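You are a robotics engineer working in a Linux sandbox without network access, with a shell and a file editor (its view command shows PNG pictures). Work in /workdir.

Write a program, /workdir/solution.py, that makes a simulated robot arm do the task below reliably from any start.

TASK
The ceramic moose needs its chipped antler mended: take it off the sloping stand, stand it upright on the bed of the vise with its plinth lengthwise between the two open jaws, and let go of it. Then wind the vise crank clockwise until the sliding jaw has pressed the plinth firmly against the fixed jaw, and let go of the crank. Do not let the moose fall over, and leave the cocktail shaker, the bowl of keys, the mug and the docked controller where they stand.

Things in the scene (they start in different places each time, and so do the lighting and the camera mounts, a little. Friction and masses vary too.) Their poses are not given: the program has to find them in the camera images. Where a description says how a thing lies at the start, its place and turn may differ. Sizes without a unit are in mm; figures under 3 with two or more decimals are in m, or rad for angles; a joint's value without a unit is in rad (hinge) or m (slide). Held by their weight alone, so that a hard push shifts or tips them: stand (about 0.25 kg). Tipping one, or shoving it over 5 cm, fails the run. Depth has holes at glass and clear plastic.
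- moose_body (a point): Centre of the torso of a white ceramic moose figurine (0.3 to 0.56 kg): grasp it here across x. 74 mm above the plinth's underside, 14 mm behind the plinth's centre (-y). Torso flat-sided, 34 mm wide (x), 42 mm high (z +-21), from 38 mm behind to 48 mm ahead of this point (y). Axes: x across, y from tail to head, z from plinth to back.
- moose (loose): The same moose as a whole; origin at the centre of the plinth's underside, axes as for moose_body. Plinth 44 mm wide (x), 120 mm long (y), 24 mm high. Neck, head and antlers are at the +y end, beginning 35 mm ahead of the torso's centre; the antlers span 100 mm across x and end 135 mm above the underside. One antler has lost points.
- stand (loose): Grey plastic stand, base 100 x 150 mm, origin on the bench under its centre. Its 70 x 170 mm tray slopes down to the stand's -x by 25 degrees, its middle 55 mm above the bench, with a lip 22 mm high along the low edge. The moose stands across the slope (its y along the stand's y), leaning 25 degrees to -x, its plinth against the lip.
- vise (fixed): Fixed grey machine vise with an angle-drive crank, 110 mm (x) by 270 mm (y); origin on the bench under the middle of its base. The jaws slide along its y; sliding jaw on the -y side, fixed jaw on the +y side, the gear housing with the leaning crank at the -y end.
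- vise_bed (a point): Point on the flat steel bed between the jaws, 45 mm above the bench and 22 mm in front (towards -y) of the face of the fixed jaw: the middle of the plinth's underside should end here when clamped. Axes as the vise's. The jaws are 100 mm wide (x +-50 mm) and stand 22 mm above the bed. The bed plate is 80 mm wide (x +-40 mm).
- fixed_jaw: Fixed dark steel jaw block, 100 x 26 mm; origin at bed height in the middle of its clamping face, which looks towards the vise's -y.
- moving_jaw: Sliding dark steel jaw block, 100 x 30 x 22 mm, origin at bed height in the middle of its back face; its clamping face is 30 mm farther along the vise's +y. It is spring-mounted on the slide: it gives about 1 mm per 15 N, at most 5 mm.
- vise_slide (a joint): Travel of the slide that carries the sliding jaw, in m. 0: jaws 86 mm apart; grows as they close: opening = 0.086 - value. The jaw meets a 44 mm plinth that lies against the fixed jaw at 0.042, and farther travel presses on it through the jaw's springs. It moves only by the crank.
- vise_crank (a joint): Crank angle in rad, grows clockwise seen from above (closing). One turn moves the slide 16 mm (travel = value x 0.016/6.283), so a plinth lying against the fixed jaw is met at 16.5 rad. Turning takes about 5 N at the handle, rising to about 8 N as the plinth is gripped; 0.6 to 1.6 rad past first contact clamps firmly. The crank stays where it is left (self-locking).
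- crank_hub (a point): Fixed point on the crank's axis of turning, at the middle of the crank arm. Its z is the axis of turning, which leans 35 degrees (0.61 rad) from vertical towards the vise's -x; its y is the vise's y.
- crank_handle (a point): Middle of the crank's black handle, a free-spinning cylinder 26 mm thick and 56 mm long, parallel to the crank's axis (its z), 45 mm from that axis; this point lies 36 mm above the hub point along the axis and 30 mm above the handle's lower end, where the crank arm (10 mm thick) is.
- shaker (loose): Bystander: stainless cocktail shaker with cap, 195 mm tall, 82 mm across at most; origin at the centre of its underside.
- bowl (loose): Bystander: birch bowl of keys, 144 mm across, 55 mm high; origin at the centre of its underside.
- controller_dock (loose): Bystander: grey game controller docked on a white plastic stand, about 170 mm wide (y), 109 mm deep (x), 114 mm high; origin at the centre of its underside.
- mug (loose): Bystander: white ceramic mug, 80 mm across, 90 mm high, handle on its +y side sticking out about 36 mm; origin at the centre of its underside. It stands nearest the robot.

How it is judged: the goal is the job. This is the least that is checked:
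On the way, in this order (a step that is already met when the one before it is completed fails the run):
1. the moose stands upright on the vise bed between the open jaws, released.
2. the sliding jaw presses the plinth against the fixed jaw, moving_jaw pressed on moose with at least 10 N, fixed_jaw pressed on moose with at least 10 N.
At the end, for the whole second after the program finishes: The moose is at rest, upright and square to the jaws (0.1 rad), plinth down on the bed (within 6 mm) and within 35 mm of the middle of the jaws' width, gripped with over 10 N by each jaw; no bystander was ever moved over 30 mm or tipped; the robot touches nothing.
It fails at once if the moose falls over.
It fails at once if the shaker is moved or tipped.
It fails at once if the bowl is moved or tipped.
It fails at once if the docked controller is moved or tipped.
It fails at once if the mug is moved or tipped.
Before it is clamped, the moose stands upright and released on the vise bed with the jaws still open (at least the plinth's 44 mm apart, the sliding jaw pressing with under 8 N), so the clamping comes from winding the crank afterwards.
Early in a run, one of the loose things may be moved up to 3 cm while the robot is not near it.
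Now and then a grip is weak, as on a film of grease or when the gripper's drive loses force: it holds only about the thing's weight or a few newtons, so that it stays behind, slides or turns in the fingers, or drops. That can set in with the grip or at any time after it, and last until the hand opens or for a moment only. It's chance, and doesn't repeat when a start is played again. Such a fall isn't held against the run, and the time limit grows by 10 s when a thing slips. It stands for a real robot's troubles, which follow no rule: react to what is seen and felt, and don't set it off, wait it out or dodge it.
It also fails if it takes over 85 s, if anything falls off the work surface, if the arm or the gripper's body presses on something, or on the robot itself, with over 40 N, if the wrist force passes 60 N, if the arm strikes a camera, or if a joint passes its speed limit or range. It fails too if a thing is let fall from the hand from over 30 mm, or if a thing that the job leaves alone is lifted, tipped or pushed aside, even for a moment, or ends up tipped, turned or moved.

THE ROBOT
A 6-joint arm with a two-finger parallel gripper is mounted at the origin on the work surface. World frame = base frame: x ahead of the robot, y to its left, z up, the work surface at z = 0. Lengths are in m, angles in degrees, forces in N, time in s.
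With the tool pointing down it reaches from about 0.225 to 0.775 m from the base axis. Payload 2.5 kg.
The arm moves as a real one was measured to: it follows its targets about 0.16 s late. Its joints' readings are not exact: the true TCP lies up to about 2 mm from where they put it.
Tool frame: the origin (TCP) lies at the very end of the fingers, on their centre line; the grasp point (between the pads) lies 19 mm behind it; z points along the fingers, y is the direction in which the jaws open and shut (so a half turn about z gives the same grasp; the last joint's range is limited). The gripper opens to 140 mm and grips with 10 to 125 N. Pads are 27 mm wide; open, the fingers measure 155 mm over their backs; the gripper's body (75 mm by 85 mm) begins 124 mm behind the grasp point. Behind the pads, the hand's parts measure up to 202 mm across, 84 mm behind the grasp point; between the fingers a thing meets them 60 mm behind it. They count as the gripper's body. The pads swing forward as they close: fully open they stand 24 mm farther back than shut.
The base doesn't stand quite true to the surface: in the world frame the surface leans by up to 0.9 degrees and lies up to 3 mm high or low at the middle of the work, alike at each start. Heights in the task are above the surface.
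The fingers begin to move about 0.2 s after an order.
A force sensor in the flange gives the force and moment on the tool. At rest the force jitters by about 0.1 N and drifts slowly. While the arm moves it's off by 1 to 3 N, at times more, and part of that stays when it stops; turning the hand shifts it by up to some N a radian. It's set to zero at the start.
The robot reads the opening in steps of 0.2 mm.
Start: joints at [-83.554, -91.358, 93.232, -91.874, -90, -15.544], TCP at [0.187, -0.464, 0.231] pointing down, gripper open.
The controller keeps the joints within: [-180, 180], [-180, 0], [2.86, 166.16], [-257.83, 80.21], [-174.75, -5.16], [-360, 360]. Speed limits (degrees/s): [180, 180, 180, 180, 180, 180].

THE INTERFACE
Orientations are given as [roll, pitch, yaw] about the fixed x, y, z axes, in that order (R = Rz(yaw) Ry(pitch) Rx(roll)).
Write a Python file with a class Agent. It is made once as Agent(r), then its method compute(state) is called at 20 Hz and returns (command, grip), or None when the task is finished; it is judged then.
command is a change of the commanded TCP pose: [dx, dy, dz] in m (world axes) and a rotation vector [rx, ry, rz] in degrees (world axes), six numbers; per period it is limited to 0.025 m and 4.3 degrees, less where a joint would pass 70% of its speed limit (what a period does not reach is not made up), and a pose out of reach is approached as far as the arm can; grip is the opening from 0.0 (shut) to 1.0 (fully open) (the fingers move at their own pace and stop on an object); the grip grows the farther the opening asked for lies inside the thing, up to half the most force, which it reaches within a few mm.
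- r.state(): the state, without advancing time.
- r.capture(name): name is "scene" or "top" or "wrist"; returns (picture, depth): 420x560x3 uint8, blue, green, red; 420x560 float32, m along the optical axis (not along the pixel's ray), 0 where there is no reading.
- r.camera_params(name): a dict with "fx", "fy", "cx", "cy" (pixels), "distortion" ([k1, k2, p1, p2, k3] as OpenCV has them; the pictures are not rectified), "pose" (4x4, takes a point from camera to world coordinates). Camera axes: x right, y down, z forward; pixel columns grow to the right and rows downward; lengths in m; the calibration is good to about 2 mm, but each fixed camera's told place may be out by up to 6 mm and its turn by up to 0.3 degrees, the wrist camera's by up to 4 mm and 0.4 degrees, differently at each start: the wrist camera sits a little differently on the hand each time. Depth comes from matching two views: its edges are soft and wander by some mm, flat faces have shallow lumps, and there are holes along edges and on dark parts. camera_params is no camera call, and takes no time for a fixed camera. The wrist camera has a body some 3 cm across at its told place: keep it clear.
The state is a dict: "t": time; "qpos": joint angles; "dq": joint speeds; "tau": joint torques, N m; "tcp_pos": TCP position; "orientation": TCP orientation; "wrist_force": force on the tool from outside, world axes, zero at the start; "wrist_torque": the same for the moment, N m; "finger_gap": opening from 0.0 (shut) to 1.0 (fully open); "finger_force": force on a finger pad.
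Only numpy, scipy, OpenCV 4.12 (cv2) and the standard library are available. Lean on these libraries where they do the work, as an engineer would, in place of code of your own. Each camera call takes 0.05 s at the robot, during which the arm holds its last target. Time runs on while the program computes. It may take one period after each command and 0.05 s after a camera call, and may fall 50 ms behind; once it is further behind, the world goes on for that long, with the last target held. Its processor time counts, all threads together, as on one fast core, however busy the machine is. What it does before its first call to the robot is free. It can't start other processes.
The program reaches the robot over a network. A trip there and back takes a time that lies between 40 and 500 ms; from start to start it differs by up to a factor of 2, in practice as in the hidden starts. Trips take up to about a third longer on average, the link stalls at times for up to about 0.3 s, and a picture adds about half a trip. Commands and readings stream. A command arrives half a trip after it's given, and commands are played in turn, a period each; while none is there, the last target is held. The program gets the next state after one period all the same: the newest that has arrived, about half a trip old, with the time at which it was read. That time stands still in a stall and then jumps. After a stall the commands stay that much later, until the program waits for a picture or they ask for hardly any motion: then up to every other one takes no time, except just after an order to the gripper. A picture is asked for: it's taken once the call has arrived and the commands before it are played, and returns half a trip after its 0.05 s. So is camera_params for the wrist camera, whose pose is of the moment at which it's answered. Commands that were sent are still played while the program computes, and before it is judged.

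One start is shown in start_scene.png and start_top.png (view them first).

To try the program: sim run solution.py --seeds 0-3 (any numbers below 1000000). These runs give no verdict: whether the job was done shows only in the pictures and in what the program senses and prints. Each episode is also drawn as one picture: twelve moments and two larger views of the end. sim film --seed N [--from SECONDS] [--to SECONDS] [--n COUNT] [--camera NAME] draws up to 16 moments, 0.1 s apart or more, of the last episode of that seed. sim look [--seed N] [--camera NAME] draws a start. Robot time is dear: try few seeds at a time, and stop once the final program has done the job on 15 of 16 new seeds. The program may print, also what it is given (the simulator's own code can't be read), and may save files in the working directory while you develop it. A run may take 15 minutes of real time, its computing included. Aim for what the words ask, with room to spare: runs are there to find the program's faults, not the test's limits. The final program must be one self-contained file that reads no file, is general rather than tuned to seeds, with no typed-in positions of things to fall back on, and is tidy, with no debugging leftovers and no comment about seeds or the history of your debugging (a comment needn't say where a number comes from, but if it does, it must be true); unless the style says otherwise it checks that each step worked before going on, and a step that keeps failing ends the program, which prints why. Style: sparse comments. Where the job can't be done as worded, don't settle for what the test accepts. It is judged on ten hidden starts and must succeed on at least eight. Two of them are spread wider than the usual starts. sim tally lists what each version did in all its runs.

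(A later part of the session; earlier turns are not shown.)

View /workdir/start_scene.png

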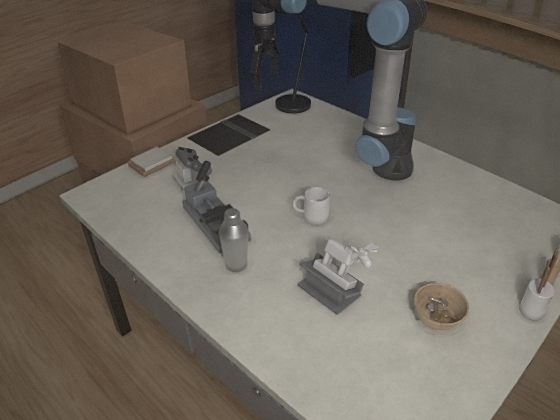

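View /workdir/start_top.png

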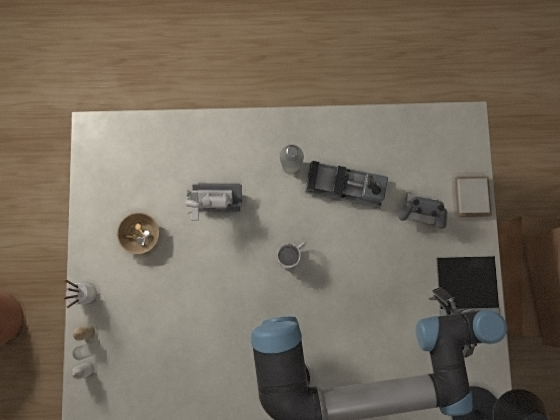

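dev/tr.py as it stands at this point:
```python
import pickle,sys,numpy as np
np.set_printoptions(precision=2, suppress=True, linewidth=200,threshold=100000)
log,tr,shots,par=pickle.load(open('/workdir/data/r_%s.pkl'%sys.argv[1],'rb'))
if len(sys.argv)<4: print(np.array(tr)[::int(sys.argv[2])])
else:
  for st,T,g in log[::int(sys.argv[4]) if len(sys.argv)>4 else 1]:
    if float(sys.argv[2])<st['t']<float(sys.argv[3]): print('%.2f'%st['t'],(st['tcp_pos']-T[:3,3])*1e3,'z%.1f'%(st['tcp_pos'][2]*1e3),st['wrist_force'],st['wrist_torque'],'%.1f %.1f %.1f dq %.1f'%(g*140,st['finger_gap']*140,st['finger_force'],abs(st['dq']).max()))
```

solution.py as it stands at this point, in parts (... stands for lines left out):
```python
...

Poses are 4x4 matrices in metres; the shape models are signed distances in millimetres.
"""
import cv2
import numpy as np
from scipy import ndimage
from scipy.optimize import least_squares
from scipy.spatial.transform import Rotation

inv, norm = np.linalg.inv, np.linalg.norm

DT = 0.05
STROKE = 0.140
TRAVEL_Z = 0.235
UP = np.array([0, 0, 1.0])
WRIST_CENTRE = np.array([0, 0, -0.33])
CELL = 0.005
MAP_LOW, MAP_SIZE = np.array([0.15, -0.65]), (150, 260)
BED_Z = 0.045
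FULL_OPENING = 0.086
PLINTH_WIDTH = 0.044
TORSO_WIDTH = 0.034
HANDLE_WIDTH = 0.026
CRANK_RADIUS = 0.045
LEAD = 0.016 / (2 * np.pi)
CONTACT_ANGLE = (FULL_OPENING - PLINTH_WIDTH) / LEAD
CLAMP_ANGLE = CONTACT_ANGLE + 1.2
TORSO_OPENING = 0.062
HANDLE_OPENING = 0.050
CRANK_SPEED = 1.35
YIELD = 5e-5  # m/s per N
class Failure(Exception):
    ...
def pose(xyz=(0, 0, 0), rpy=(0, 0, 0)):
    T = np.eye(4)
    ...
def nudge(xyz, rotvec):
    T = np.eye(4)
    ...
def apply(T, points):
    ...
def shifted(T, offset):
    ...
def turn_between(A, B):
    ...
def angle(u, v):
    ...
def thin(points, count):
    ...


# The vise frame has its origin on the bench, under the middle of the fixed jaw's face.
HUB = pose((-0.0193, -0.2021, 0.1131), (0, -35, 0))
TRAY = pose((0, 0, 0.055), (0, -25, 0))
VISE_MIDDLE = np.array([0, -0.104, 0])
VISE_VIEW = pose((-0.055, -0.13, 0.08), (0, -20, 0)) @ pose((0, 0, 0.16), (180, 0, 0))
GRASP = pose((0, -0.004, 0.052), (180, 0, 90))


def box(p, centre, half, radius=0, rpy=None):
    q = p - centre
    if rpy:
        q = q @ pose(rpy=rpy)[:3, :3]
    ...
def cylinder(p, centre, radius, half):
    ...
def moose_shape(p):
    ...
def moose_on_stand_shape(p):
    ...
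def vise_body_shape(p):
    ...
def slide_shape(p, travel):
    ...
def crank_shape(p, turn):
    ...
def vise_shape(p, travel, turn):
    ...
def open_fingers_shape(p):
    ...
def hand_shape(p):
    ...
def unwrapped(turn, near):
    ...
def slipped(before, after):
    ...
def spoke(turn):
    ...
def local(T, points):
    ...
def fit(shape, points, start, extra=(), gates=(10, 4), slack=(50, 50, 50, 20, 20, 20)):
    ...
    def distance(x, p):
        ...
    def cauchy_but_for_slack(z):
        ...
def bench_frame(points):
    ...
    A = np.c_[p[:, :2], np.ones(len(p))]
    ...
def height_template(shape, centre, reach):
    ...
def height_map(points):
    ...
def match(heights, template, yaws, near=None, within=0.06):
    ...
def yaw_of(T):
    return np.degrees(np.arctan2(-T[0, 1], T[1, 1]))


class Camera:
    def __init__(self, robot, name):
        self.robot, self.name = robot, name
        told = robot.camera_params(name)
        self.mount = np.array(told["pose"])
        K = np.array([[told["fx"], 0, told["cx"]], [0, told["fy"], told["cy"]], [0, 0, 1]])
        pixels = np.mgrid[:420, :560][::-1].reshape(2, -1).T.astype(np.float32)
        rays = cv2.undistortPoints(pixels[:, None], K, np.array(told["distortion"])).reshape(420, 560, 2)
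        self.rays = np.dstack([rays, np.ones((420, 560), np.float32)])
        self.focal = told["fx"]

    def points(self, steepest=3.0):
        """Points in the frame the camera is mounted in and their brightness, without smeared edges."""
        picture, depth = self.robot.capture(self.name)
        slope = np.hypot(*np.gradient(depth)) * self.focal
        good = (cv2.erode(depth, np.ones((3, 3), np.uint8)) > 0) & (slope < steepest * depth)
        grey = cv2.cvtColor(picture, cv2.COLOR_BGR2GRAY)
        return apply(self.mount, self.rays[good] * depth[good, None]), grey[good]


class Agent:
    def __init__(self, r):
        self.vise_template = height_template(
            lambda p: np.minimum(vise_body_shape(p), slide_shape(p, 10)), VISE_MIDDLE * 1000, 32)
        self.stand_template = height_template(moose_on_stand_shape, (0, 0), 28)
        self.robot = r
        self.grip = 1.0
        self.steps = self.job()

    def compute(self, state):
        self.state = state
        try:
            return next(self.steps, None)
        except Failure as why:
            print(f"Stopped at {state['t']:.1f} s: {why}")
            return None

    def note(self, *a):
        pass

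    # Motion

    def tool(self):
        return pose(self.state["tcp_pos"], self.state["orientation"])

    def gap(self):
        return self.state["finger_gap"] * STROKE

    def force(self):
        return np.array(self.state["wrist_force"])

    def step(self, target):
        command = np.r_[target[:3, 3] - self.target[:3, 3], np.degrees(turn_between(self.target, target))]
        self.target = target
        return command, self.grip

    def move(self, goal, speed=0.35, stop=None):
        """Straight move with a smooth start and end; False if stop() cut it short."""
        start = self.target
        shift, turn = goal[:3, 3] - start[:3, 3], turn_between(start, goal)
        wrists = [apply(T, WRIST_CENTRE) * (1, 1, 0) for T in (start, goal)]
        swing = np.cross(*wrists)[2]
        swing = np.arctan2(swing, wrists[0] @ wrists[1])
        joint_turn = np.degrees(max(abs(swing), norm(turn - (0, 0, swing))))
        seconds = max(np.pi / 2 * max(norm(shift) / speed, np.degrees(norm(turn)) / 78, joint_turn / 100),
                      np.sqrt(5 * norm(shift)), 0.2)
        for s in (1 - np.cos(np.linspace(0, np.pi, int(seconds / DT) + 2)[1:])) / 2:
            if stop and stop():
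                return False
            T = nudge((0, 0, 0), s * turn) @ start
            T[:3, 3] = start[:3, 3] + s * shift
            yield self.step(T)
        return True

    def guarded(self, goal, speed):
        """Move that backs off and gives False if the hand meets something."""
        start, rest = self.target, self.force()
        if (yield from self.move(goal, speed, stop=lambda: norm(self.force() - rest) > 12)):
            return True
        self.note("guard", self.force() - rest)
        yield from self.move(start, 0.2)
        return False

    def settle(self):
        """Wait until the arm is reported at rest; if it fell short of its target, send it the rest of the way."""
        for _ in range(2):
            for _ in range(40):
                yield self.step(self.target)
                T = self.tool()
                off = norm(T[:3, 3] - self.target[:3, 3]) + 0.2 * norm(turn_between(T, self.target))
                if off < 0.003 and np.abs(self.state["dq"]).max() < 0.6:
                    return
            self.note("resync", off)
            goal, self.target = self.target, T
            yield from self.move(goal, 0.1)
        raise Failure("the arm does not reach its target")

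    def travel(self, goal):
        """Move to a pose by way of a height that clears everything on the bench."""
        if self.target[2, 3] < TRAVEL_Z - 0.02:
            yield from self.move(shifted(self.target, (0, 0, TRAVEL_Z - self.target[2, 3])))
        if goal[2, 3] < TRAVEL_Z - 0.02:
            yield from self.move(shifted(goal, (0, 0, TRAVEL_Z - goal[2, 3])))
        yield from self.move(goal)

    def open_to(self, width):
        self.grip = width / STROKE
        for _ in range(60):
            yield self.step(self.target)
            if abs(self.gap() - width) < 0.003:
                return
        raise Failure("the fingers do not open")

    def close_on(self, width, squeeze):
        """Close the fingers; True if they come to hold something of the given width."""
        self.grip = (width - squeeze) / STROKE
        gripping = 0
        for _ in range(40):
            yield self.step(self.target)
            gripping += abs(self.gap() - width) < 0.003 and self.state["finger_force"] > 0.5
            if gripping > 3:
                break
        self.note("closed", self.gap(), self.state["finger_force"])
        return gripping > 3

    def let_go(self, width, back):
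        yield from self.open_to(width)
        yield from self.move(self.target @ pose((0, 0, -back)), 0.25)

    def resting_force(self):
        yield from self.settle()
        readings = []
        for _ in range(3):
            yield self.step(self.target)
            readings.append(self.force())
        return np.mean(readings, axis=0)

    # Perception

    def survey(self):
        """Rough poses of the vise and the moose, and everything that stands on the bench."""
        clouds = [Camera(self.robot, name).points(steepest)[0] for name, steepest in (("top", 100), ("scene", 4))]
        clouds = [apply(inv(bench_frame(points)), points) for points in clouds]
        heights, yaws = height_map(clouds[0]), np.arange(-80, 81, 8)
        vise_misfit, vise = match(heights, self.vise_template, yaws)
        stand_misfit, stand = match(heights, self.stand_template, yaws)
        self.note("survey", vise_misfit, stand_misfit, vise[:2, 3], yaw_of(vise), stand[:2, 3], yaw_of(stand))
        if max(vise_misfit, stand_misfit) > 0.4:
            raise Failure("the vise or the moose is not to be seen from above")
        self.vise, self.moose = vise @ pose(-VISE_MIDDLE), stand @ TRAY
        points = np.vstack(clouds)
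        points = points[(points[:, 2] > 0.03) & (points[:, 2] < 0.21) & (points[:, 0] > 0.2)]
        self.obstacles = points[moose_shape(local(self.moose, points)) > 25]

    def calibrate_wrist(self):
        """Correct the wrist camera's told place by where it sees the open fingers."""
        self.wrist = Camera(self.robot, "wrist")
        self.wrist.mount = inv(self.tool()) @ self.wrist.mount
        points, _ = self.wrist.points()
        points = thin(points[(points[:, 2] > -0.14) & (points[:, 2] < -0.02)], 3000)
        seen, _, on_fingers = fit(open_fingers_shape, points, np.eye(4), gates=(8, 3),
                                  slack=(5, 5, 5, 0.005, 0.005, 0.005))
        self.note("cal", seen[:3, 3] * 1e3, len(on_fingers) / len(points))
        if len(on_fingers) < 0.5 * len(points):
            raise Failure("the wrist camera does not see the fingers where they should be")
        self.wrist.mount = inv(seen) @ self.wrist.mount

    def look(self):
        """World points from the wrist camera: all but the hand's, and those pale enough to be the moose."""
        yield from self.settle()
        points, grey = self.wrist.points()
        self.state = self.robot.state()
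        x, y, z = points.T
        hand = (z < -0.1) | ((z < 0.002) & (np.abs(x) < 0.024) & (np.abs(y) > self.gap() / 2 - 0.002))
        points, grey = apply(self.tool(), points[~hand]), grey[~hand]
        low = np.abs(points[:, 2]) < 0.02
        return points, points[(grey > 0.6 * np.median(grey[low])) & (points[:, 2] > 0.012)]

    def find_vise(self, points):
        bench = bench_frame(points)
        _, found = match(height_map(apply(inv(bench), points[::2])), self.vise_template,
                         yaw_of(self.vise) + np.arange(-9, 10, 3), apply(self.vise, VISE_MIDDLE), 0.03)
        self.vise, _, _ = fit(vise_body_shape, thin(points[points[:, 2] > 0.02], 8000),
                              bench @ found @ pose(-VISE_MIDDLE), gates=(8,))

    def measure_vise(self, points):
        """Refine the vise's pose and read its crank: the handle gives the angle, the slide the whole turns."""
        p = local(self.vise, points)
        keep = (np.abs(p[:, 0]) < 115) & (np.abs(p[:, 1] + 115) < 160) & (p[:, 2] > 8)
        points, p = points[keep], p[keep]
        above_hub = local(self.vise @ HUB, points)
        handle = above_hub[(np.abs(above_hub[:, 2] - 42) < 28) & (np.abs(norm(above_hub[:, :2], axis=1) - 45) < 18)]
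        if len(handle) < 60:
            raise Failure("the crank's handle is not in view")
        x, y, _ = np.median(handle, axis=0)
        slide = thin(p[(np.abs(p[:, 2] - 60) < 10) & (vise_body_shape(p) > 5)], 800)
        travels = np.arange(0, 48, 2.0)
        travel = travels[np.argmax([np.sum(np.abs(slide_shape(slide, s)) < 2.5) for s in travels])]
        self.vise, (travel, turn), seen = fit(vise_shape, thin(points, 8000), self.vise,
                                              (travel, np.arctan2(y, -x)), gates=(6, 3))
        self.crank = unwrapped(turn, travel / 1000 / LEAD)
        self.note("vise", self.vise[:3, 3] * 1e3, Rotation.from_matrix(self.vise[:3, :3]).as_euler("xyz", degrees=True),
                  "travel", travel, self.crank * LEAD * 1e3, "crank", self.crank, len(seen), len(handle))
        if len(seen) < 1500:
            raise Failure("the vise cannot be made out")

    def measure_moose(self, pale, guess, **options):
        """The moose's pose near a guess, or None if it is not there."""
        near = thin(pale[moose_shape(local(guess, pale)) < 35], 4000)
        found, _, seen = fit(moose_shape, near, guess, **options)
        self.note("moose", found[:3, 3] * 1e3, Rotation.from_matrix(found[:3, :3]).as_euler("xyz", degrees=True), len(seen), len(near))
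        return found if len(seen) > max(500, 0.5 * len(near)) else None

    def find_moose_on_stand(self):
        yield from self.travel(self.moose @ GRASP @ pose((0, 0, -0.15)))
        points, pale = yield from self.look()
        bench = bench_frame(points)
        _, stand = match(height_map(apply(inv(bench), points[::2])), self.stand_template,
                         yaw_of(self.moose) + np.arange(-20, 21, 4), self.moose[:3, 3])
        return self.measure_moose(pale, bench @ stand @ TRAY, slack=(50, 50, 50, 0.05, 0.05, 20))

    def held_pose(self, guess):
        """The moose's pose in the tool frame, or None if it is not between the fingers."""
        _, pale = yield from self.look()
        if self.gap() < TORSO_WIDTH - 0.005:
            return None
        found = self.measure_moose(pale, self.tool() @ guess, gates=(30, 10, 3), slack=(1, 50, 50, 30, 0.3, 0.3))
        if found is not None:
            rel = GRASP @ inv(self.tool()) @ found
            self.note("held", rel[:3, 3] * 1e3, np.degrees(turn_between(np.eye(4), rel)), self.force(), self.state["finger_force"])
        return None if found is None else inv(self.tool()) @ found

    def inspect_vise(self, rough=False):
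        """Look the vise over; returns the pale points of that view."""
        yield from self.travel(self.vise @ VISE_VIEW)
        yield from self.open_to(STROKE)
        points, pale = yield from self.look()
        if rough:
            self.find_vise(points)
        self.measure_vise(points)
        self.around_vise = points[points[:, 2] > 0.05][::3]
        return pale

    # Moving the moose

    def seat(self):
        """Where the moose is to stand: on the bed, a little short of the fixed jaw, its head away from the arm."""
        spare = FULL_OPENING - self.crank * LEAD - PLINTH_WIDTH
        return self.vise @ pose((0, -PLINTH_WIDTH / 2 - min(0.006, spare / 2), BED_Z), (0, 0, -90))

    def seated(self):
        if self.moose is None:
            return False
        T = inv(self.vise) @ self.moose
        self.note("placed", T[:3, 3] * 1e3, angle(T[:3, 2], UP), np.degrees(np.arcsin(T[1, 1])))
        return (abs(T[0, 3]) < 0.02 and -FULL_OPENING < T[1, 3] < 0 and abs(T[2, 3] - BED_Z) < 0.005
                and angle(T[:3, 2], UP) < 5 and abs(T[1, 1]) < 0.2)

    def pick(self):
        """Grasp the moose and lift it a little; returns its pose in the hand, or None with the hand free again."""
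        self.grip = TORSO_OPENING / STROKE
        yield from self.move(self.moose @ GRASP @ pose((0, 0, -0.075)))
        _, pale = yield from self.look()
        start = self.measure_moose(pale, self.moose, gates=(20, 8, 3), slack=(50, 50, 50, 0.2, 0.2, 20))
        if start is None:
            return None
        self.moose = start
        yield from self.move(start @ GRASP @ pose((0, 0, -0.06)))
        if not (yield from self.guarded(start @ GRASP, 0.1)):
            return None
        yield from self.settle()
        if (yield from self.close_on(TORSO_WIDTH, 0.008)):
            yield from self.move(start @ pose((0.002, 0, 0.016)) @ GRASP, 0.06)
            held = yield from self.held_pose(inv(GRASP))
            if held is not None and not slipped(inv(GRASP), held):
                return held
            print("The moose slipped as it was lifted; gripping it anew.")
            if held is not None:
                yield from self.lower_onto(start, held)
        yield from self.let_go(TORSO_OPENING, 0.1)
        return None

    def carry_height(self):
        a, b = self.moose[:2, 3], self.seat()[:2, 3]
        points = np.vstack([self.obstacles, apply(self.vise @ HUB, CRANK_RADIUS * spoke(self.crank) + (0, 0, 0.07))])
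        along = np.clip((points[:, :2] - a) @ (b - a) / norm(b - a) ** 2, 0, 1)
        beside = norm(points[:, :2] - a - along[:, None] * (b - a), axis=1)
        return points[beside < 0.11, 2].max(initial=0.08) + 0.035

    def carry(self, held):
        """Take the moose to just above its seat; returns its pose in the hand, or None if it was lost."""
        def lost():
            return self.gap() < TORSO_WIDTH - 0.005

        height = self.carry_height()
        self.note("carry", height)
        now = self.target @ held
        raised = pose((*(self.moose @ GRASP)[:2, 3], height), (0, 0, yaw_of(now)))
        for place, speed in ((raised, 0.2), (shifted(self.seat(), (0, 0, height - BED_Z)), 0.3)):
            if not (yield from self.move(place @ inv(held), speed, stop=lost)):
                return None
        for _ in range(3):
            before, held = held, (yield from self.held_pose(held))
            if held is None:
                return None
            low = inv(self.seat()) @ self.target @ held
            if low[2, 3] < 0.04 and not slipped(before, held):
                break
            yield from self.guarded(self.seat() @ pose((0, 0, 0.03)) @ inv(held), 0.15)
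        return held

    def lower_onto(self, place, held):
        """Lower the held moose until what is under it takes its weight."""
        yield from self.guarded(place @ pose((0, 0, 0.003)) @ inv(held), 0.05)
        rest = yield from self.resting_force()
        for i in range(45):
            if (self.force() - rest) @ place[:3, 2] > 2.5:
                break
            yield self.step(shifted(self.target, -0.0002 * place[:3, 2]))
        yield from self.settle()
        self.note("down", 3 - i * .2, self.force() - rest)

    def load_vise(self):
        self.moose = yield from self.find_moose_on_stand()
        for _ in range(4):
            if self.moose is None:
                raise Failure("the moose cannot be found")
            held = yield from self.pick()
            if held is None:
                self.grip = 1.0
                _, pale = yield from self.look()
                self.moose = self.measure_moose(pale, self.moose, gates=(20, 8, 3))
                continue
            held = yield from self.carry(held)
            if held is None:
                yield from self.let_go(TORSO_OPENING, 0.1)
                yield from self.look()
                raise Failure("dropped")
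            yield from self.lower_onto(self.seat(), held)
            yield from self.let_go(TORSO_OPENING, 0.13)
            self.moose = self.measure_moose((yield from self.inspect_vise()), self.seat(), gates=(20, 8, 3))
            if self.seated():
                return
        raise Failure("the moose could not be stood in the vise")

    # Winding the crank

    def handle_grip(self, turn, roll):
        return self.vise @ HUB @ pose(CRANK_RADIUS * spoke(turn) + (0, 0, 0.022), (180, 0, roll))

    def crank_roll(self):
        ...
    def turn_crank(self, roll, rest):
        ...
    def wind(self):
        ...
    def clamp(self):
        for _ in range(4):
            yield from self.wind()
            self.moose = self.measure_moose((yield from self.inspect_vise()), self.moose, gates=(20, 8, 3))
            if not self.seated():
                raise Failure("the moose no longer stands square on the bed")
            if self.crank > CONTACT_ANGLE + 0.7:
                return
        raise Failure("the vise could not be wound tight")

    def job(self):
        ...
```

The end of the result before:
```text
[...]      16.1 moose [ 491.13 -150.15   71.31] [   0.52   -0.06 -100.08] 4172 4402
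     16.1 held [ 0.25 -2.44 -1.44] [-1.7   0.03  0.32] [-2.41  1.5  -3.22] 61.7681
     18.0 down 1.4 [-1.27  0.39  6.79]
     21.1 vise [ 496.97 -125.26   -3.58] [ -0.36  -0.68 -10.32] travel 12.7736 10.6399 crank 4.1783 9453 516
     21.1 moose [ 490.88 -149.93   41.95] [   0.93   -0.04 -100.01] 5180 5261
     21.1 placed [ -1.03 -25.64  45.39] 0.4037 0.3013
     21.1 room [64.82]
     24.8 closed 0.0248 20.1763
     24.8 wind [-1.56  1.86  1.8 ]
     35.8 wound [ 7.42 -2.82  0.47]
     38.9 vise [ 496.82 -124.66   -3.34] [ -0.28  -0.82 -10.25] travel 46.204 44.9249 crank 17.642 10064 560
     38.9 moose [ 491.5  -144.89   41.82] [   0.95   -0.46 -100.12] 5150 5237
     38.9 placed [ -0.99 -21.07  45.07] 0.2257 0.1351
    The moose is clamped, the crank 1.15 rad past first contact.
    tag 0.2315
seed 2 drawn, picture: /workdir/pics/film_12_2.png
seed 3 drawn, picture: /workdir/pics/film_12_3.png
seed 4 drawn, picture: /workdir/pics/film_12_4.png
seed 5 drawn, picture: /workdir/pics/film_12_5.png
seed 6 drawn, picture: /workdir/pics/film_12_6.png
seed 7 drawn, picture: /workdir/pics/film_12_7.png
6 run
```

```bash
cd /workdir; python3 dev/tr.py 0.2709 13 18 2;  python3 dev/tr.py 0.2315 9.4 10.8
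```

View /workdir/pics/film_12_2.png

```text
13.21 [-0.41  0.18 -2.74] z114.5 [-4.21 -7.55 -5.49] [ 0.11  1.49 -0.38] 26.0 32.5 63.2 dq 0.1
13.31 [-0.59  0.34 -9.13] z114.5 [-4.42 -7.62 -5.3 ] [ 0.1   1.51 -0.37] 26.0 32.5 63.2 dq 0.1
13.40 [ -0.94   0.65 -19.17] z114.8 [-4.48 -7.38 -6.35] [ 0.1   1.54 -0.38] 26.0 32.5 63.1 dq 4.6
13.51 [ -1.34   0.91 -30.22] z117.4 [-4.75 -6.91 -6.45] [ 0.08  1.55 -0.39] 26.0 32.5 63.1 dq 17.6
13.59 [ -1.62   1.16 -41.79] z122.2 [-4.96 -6.67 -5.89] [ 0.09  1.51 -0.39] 26.0 32.5 63.2 dq 30.0
13.71 [ -1.54   1.21 -49.36] z132.9 [-5.22 -7.48 -6.01] [ 0.06  1.38 -0.38] 26.0 32.5 63.2 dq 39.6
13.81 [ -1.69   1.36 -56.99] z144.5 [-4.49 -7.56 -5.58] [ 0.03  1.37 -0.38] 26.0 32.5 63.2 dq 52.1
13.90 [ -1.58   1.39 -62.51] z158.2 [-5.58 -7.63 -4.86] [ 0.01  1.2  -0.4 ] 26.0 32.5 63.2 dq 60.7
14.01 [ -1.27   1.24 -61.88] z177.1 [-5.69 -7.2  -5.43] [-0.05  1.03 -0.37] 26.0 32.5 63.2 dq 66.6
14.11 [ -1.03   1.13 -59.47] z195.9 [-6.06 -7.16 -4.01] [-0.05  0.8  -0.35] 26.0 32.5 62.7 dq 68.1
14.21 [ -0.75   0.97 -54.  ] z215.0 [-5.17 -6.81 -1.92] [-0.05  0.69 -0.33] 26.0 33.4 26.6 dq 66.5
14.30 [ -0.61   0.82 -47.5 ] z231.8 [-5.84 -7.33 -3.39] [-0.2   0.57 -0.35] 26.0 32.1 66.4 dq 62.9
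14.41 [ -0.32   0.56 -35.65] z250.1 [-7.1  -6.57 -3.53] [-0.19  0.42 -0.34] 26.0 32.1 66.4 dq 55.3
14.51 [ -0.1    0.33 -23.6 ] z264.3 [-5.58 -6.99 -3.31] [-0.2   0.32 -0.34] 26.0 32.1 66.4 dq 45.5
14.59 [  0.12  -1.65 -14.19] z273.7 [-5.04 -6.91 -2.95] [-0.22  0.24 -0.34] 26.0 32.1 66.4 dq 36.2
14.59 [  0.34  -7.02 -14.16] z273.7 [-5.04 -6.91 -2.95] [-0.22  0.24 -0.34] 26.0 32.1 66.4 dq 36.2
14.59 [  0.7  -15.88 -14.12] z273.7 [-5.04 -6.91 -2.95] [-0.22  0.24 -0.34] 26.0 32.1 66.4 dq 36.2
14.91 [  1.12 -28.23  -0.76] z287.0 [-5.85 -6.92 -3.7 ] [-0.22  0.15 -0.32] 26.0 32.1 66.5 dq 2.4
15.00 [  1.68 -43.46  -0.37] z287.3 [-6.11 -7.4  -3.46] [-0.28  0.15 -0.33] 26.0 32.1 66.5 dq 1.8
15.11 [  2.34 -59.98  -0.19] z287.4 [-5.85 -7.33 -3.67] [-0.35  0.15 -0.34] 26.0 32.1 66.5 dq 8.4
15.20 [  3.02 -76.85  -0.09] z287.4 [-4.99 -7.47 -3.75] [-0.38  0.15 -0.34] 26.0 32.1 66.4 dq 15.9
15.31 [  3.66 -91.78  -0.01] z287.4 [-5.76 -8.92 -3.77] [-0.36  0.14 -0.33] 26.0 32.1 66.4 dq 25.4
15.41 [   4.26 -105.93    0.05] z287.3 [-5.17 -6.88 -3.62] [-0.34  0.15 -0.3 ] 26.0 32.1 66.4 dq 34.1
15.50 [   4.9  -119.88    0.15] z287.3 [-6.02 -8.14 -3.55] [-0.35  0.17 -0.32] 26.0 32.1 66.5 dq 41.7
15.60 [   5.42 -131.      0.21] z287.2 [-5.62 -7.03 -4.8 ] [-0.32  0.18 -0.3 ] 26.0 32.1 66.5 dq 49.7
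15.70 [   5.86 -140.23    0.26] z287.1 [-6.51 -5.65 -3.68] [-0.29  0.18 -0.29] 26.0 32.1 66.5 dq 56.9
15.81 [   6.19 -145.45    0.36] z287.1 [-5.78 -7.76 -3.66] [-0.28  0.17 -0.29] 26.0 32.1 66.5 dq 64.2
15.91 [   6.42 -150.32    0.33] z286.9 [-6.19 -6.22 -4.43] [-0.25  0.18 -0.26] 26.0 32.1 66.5 dq 69.6
16.00 [   6.68 -155.29    0.37] z286.8 [-6.71 -6.28 -3.09] [-0.25  0.19 -0.27] 26.0 32.1 66.5 dq 74.0
16.10 [   6.76 -155.86    0.38] z286.7 [-8.12 -4.74 -2.76] [-0.22  0.2  -0.29] 26.0 32.1 66.5 dq 77.4
16.21 [   6.63 -151.73    0.36] z286.5 [-6.81 -6.   -2.88] [-0.16  0.23 -0.26] 26.0 32.1 66.5 dq 79.7
16.30 [   6.61 -150.23    0.29] z286.3 [-7.23 -6.04 -4.02] [-0.15  0.23 -0.24] 26.0 32.1 66.5 dq 80.7
16.41 [   6.26 -141.64    0.33] z286.3 [-5.76 -3.39 -4.2 ] [-0.11  0.22 -0.22] 26.0 32.1 66.5 dq 80.2
16.49 [   6.11 -138.29    0.32] z286.1 [-5.83 -2.58 -3.97] [-0.09  0.25 -0.2 ] 26.0 32.1 66.5 dq 78.9
16.61 [   5.47 -123.32    0.27] z286.0 [-6.47 -4.67 -5.06] [-0.03  0.24 -0.2 ] 26.0 32.1 66.5 dq 75.5
16.71 [   4.96 -111.36    0.22] z285.9 [-5.53 -3.22 -3.28] [-0.07  0.22 -0.17] 26.0 32.1 66.5 dq 71.4
16.80 [  4.43 -99.86   0.15] z285.8 [-6.3  -1.93 -3.59] [-0.02  0.24 -0.18] 26.0 32.1 66.5 dq 66.7
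16.90 [  3.75 -84.67   0.07] z285.6 [-5.49 -1.05 -2.41] [ 0.01  0.25 -0.16] 26.0 32.1 66.5 dq 60.5
17.00 [  3.01 -68.24  -0.02] z285.5 [-6.28 -2.3  -4.59] [ 0.04  0.24 -0.14] 26.0 32.1 66.5 dq 53.8
17.05 [  2.64 -60.08  -0.08] z285.4 [-6.22 -2.01 -3.79] [ 0.05  0.22 -0.14] 26.0 32.1 66.5 dq 50.2
17.20 [  1.47 -34.44  -0.25] z285.3 [-5.32 -1.09 -4.05] [ 0.07  0.22 -0.13] 26.0 32.1 66.5 dq 38.3
17.30 [  0.85 -21.16  -0.36] z285.2 [-6.12 -0.19 -3.73] [ 0.1   0.22 -0.16] 26.0 32.1 66.5 dq 30.1
17.41 [  0.34 -10.51  -0.39] z285.1 [-4.97  0.4  -4.35] [ 0.11  0.22 -0.12] 26.0 32.1 66.5 dq 20.4
17.51 [ 0.04 -4.26 -0.49] z285.0 [-4.44 -0.14 -3.98] [ 0.1   0.23 -0.1 ] 26.0 32.1 66.5 dq 11.6
17.61 [-0.1  -1.33 -0.54] z285.0 [-5.29 -0.83 -4.38] [ 0.08  0.21 -0.12] 26.0 32.1 66.5 dq 4.2
17.71 [-0.11 -0.4  -0.52] z285.0 [-5.03 -0.66 -4.33] [ 0.02  0.2  -0.11] 26.0 32.1 66.5 dq 1.4
17.80 [-0.14 -0.16 -0.16] z285.0 [-4.82 -1.08 -4.02] [ 0.01  0.23 -0.11] 26.0 32.1 66.5 dq 0.5
9.43 [-0.    0.01  0.01] z97.5 [-6.37 -2.5  -1.62] [-0.31  0.96  0.06] 26.0 62.0 0.0 dq 0.2
9.48 [-0.  0.  0.] z97.5 [-5.95 -2.32 -1.09] [-0.3   0.95  0.06] 26.0 62.0 0.0 dq 0.2
9.53 [0.   0.01 0.01] z97.5 [-5.95 -2.06 -1.61] [-0.3   0.99  0.06] 26.0 56.1 0.0 dq 0.1
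9.58 [ 0.    0.01 -0.  ] z97.5 [-5.78 -2.58 -1.53] [-0.33  0.96  0.04] 26.0 43.9 0.0 dq 0.2
9.63 [ 0.   -0.02  0.01] z97.5 [-0.6  -1.29  1.41] [ 0.22 -0.61  0.08] 26.0 32.5 61.3 dq 2.5
9.68 [0.09 0.01 0.11] z97.7 [-5.42 -3.18 -0.11] [-0.23  0.76  0.01] 26.0 32.5 63.1 dq 0.1
9.73 [0.1  0.01 0.12] z97.7 [-5.63 -2.66 -0.56] [-0.23  0.8   0.03] 26.0 32.5 63.1 dq 0.1
9.78 [ 0.25  0.05 -0.34] z97.7 [-5.74 -2.82 -0.5 ] [-0.26  0.81  0.  ] 26.0 32.5 63.1 dq 0.1
9.83 [ 0.68  0.17 -1.67] z97.7 [-5.9  -2.85 -0.72] [-0.24  0.8   0.02] 26.0 32.5 63.1 dq 0.2
9.88 [ 1.33  0.37 -3.71] z97.6 [-5.64 -2.93 -0.5 ] [-0.24  0.8   0.03] 26.0 32.5 63.1 dq 0.1
9.93 [ 2.14  0.6  -6.2 ] z97.6 [-5.74 -3.25 -0.6 ] [-0.24  0.8   0.03] 26.0 32.5 63.1 dq 0.1
9.98 [ 2.98  0.84 -8.83] z97.7 [-4.7  -2.72 -2.  ] [-0.22  0.71  0.01] 26.0 32.5 63.1 dq 0.6
10.03 [  3.56   1.02 -11.26] z97.7 [-5.37 -2.65 -4.11] [-0.28  1.09  0.06] 26.0 32.5 62.9 dq 2.5
10.08 [  3.77   1.12 -12.9 ] z98.1 [-5.09 -2.15 -5.52] [-0.35  1.34  0.11] 26.0 32.5 62.8 dq 4.5
10.13 [  3.71   1.14 -13.15] z99.2 [-5.57 -2.22 -5.8 ] [-0.5   1.46  0.05] 26.0 32.5 62.2 dq 6.7
10.18 [  3.27   1.02 -11.93] z100.9 [-6.25 -2.72 -5.92] [-0.51  1.48  0.05] 26.0 32.5 61.2 dq 8.5
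10.23 [ 2.61  0.81 -9.83] z103.0 [-5.44 -2.84 -6.01] [-0.66  1.46 -0.02] 26.0 32.5 61.7 dq 9.6
10.28 [ 2.03  0.65 -7.93] z104.9 [-5.57 -2.34 -5.48] [-0.47  1.46  0.07] 26.0 32.5 61.7 dq 9.7
10.33 [ 1.27  0.42 -5.35] z107.5 [-5.86 -2.79 -5.49] [-0.51  1.46  0.08] 26.0 32.5 61.7 dq 8.7
10.38 [ 0.73  0.25 -3.48] z109.3 [-6.17 -3.13 -4.8 ] [-0.48  1.45  0.06] 26.0 32.5 61.7 dq 6.6
10.43 [ 0.33  0.13 -2.16] z110.7 [-5.59 -2.67 -4.77] [-0.5   1.42  0.07] 26.0 32.5 61.7 dq 4.4
10.48 [ 0.07  0.07 -1.37] z111.4 [-5.87 -2.46 -4.93] [-0.46  1.45  0.03] 26.0 32.5 61.7 dq 2.8
10.53 [-0.11  0.02 -0.94] z111.9 [-5.87 -2.37 -4.75] [-0.49  1.45  0.06] 26.0 32.5 61.7 dq 1.6
10.58 [-0.22 -0.   -0.72] z112.1 [-5.86 -2.19 -5.24] [-0.49  1.44  0.06] 26.0 32.5 61.7 dq 0.8
10.63 [-0.36 -0.02 -1.72] z112.2 [-5.91 -2.74 -5.01] [-0.47  1.45  0.06] 26.0 32.5 61.7 dq 0.4
```

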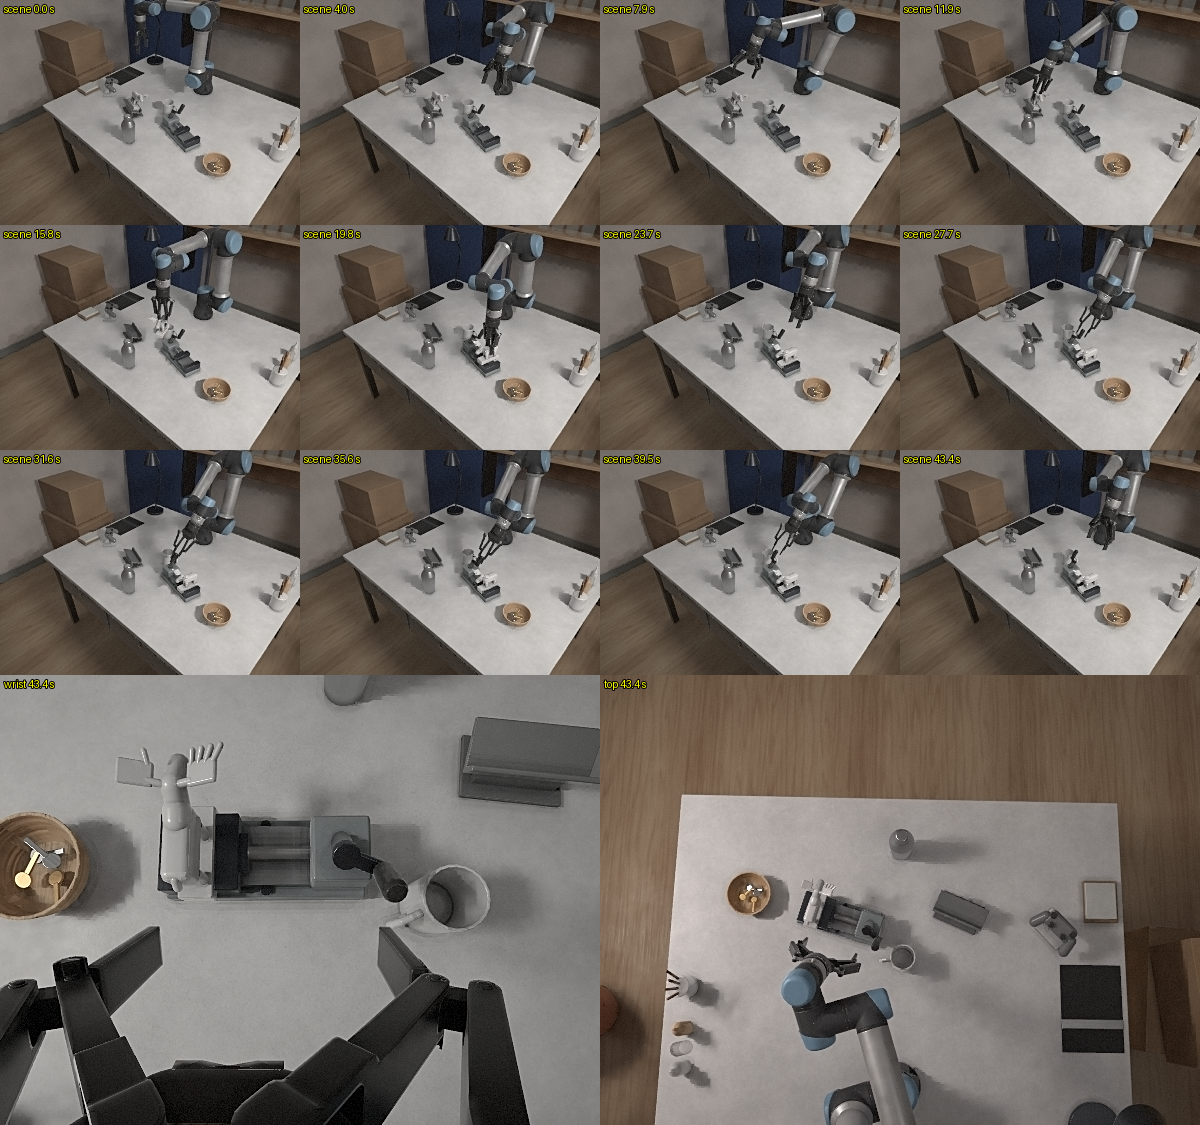

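```bash
cd /workdir; python3 - <<'E'
s=open('solution.py').read()
def rep(a,b):
    global s
    assert s.count(a)==1,a
    s=s.replace(a,b)
rep("from scipy.spatial.transform","from scipy.spatial import cKDTree\nfrom scipy.spatial.transform")
rep("(0, -0.004, 0.052)","(0, -0.004, 0.047)")
rep("slack=(1, 50, 50, 30, 0.3, 0.3)","slack=(2, 50, 50, 30, 1, 0.5)")
rep('''    def held_pose(self, guess):''','''    def search_moose(self, last):
        """Look for the moose about its last known pose, however it may have come to stand."""
        yield from self.travel(pose((*last[:2, 3], 0.26), (180, 0, yaw_of(last) + 90)) @ pose((-0.03, 0, 0)))
        yield from self.open_to(STROKE)
        _, pale = yield from self.look()
        new = thin(pale[(norm(pale[:, :2] - last[:2, 3], axis=1) < 0.25) & (pale[:, 2] > 0.03)], 4000)
        new = new[cKDTree(self.obstacles).query(new, distance_upper_bound=0.015)[0] > 0.015]
        if len(new) < 100:
            raise Failure("the moose cannot be found")
        few = thin(new, 400)
        densest = few[np.argmax(cKDTree(few).query_ball_point(few, 0.07, return_length=True))]
        new = thin(new[norm(new - densest, axis=1) < 0.11], 300)
        guesses = [pose(new.mean(axis=0), (0, 0, yaw)) @ pose((0, -0.022, -0.09)) for yaw in range(0, 360, 30)]
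        best, _, _ = max((fit(moose_shape, new, guess, gates=(40, 8)) for guess in [last] + guesses),
                         key=lambda result: len(result[2]))
        found = self.measure_moose(pale, best)
        if found is None or angle(found[:3, 2], UP) > 40:
            raise Failure("the moose is not to be seen standing: it has probably fallen over")
        return found

    def held_pose(self, guess):''')
rep('''        return self.measure_moose(pale, bench @ stand @ TRAY, slack=(50, 50, 50, 0.05, 0.05, 20))
''','''        found = self.measure_moose(pale, bench @ stand @ TRAY, slack=(50, 50, 50, 0.05, 0.05, 20))
        return (yield from self.search_moose(self.moose)) if found is None else found
''')
rep("max(500, 0.5 * len(near))","max(500, 0.6 * len(near))")
rep("/ norm(b - a) ** 2, 0, 1)","/ (norm(b - a) ** 2 + 1e-9), 0, 1)")
a=s.index("        now = self.target @ held\n"); b=s.index("    def lower_onto")
s=s[:a]+'''        raised = pose((*(self.moose @ GRASP)[:2, 3], height), (0, 0, yaw_of(self.moose)))
        over_seat, hover = shifted(self.seat(), (0, 0, height - BED_Z)), self.seat() @ pose((0, 0, 0.05))
        for place, speed in ((raised, 0.2), (over_seat, 0.3), (hover, 0.25)):
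            if not (yield from self.move(place @ inv(held), speed, stop=lost)):
                self.moose = self.tool() @ held
                return None
        self.moose = self.seat()
        for _ in range(3):
            before, held = held, (yield from self.held_pose(held))
            if held is None or not slipped(before, held):
                break
            print("The moose has shifted in the fingers; allowing for it.")
            yield from self.guarded(self.seat() @ pose((0, 0, 0.015)) @ inv(held), 0.08)
        return held

'''+s[b:]
rep("@ inv(held), 0.05)","@ inv(held), 0.07)")
a=s.index("    def load_vise"); b=s.index("    # Winding the crank")
s=s[:a]+'''    def transfer(self):
        """One try at standing the moose in the vise; True if it is seen to stand there, released."""
        held = yield from self.pick()
        if held is None:
            return False
        held = yield from self.carry(held)
        if held is None:
            print("The moose has dropped from the fingers; looking for it.")
            yield from self.let_go(TORSO_OPENING, 0.08)
            return False
        yield from self.lower_onto(self.seat(), held)
        yield from self.let_go(TORSO_OPENING, 0.135)
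        return (yield from self.check_vise())

    def check_vise(self):
        """Read the crank anew; True if the moose stands square on the bed."""
        found = self.measure_moose((yield from self.inspect_vise()), self.moose, gates=(20, 8, 3))
        if found is not None:
            self.moose = found
        return found is not None and self.seated()

    def load_vise(self):
        self.moose = yield from self.find_moose_on_stand()
        for _ in range(4):
            if (yield from self.transfer()):
                return
            self.moose = yield from self.search_moose(self.moose)
            if self.seated() and (yield from self.check_vise()):
                return
        raise Failure("the moose could not be stood in the vise")

'''+s[b:]
rep('''        if self.moose is None:
            return False
        T = inv''','''        T = inv''')
rep('''            self.moose = self.measure_moose((yield from self.inspect_vise()), self.moose, gates=(20, 8, 3))
            if not self.seated():
''','''            if not (yield from self.check_vise()):
''')
open('solution.py','w').write(s)
E
cat > dev/cap2.py <<'E'
import pickle
class Agent:
    def __init__(s,r): s.r=r
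    def compute(s,st):
        d={n:s.r.capture(n)+(s.r.camera_params(n),) for n in ['top']}
        t='%.4f'%d['top'][2]['pose'][0,3];print(t)
        pickle.dump(d,open('/workdir/data/s_%s.pkl'%t,'wb'))
E
sim run dev/cap2.py --seeds 8-31 | grep -E '^    ' | tr -d '\n'; echo
cat > dev/sv.py <<'E'
import sys,glob,pickle; sys.path.insert(0,'/workdir')
from solution import *
np.set_printoptions(precision=2, suppress=True, linewidth=200)
class R:
    def camera_params(s,n): return s.d[n][2]
    def capture(s,n): return s.d[n][:2]
r=R();a=Agent(r)
for f in sorted(glob.glob('/workdir/data/s_*')):
    r.d=pickle.load(open(f,'rb'));P=Camera(r,'top').points(100)[0];P=apply(inv(bench_frame(P)),P);H=height_map(P);o=[f[-10:-4]]
    for t in (a.vise_template,a.stand_template):
        m,T=match(H,t,np.arange(-80,81,8))
        alt=min((match(H,t,np.arange(-80,81,8),np.array([x,y]),.04) for x in np.arange(.25,.85,.08) for y in np.arange(-.6,.61,.08) if norm(T[:2,3]-(x,y))>.11),key=lambda v:v[0])
        o+=['| %.2f alt %.2f'%(m,alt[0]),T[:2,3],'%4.0f'%yaw_of(T),alt[1][:2,3]]
    print(*o)
E
OMP_NUM_THREADS=1 python3 dev/sv.py
```

```text
    0.2636    0.2434    0.2699    0.2399    0.2517    0.2681    0.2643    0.2404    0.2426    0.2712    0.2536    0.2661    0.2654    0.2651    0.2379    0.2553    0.2552    0.2406    0.2695    0.2425    0.2647    0.2693    0.2484    0.2448
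0.2379 | 0.10 alt 0.46 [ 0.62 -0.22]    8 [ 0.61 -0.08] | 0.10 alt 0.28 [0.61 0.16]   16 [0.77 0.05]
0.2399 | 0.14 alt 0.26 [0.44 0.23]  -16 [0.47 0.33] | 0.08 alt 0.30 [ 0.44 -0.16]  -16 [ 0.73 -0.03]
0.2404 | 0.15 alt 0.33 [0.49 0.16]  -16 [0.53 0.26] | 0.11 alt 0.28 [ 0.49 -0.28]   -8 [ 0.51 -0.52]
0.2406 | 0.18 alt 0.45 [0.47 0.18]   -8 [0.56 0.52] | 0.08 alt 0.28 [ 0.45 -0.22]   16 [0.55 0.43]
0.2425 | 0.11 alt 0.39 [ 0.55 -0.3 ]   -8 [ 0.53 -0.2 ] | 0.09 alt 0.29 [0.51 0.08]  -16 [ 0.72 -0.04]
0.2426 | 0.10 alt 0.36 [ 0.47 -0.2 ]   -8 [ 0.48 -0.08] | 0.12 alt 0.31 [0.45 0.23]   24 [0.57 0.42]
0.2434 | 0.18 alt 0.38 [ 0.49 -0.28]    8 [ 0.46 -0.17] | 0.11 alt 0.28 [0.49 0.09]   16 [ 0.71 -0.51]
0.2448 | 0.14 alt 0.35 [ 0.66 -0.2 ]   -0 [ 0.66 -0.08] | 0.16 alt 0.28 [0.66 0.22]  -16 [ 0.67 -0.26]
0.2484 | 0.14 alt 0.43 [0.48 0.1 ]    8 [0.44 0.19] | 0.12 alt 0.26 [ 0.54 -0.3 ]  -16 [ 0.73 -0.01]
0.2517 | 0.13 alt 0.37 [ 0.46 -0.2 ]   -8 [ 0.48 -0.08] | 0.14 alt 0.30 [0.45 0.24]  -16 [ 0.74 -0.05]
0.2536 | 0.12 alt 0.37 [ 0.65 -0.12]  -16 [ 0.69 -0.03] | 0.13 alt 0.29 [0.58 0.3 ]    8 [ 0.51 -0.48]
0.2552 | 0.11 alt 0.42 [ 0.48 -0.12]   -0 [ 0.48 -0.01] | 0.16 alt 0.28 [0.46 0.29]  -24 [0.58 0.45]
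0.2553 | 0.18 alt 0.37 [0.51 0.11]  -16 [0.55 0.23] | 0.12 alt 0.30 [ 0.52 -0.29]  -16 [ 0.79 -0.02]
0.2636 | 0.16 alt 0.38 [0.54 0.27]    8 [0.53 0.39] | 0.10 alt 0.26 [ 0.59 -0.19]   -8 [ 0.76 -0.05]
0.2643 | 0.13 alt 0.37 [ 0.5  -0.13]   16 [ 0.44 -0.05] | 0.15 alt 0.25 [0.5  0.29]    8 [ 0.5  -0.53]
0.2647 | 0.13 alt 0.33 [0.51 0.31]  -16 [0.54 0.4 ] | 0.10 alt 0.24 [ 0.45 -0.14]   24 [0.68 0.57]
0.2651 | 0.14 alt 0.35 [0.57 0.14]  -16 [0.59 0.24] | 0.12 alt 0.30 [ 0.56 -0.27]  -16 [0.53 0.49]
0.2654 | 0.12 alt 0.32 [ 0.6  -0.18]   -0 [ 0.6  -0.08] | 0.09 alt 0.32 [0.59 0.26]   24 [0.56 0.42]
0.2661 | 0.12 alt 0.44 [ 0.6  -0.21]  -16 [ 0.62 -0.08] | 0.15 alt 0.28 [0.6  0.23]   -0 [ 0.81 -0.02]
0.2681 | 0.19 alt 0.32 [ 0.59 -0.23]   -8 [ 0.61 -0.14] | 0.15 alt 0.29 [0.66 0.18]  -24 [ 0.79 -0.03]
0.2693 | 0.15 alt 0.36 [0.51 0.09]   -8 [0.53 0.19] | 0.13 alt 0.28 [ 0.51 -0.35]   -8 [ 0.78 -0.07]
0.2695 | 0.20 alt 0.46 [0.58 0.18]    8 [0.61 0.27] | 0.10 alt 0.33 [ 0.62 -0.23]  -16 [0.61 0.06]
0.2699 | 0.15 alt 0.32 [0.52 0.1 ]  -16 [0.54 0.19] | 0.11 alt 0.31 [ 0.48 -0.32]   16 [0.77 0.  ]
0.2712 | 0.11 alt 0.34 [0.58 0.14]   -8 [0.59 0.23] | 0.14 alt 0.29 [ 0.54 -0.28]    8 [0.56 0.49]
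```

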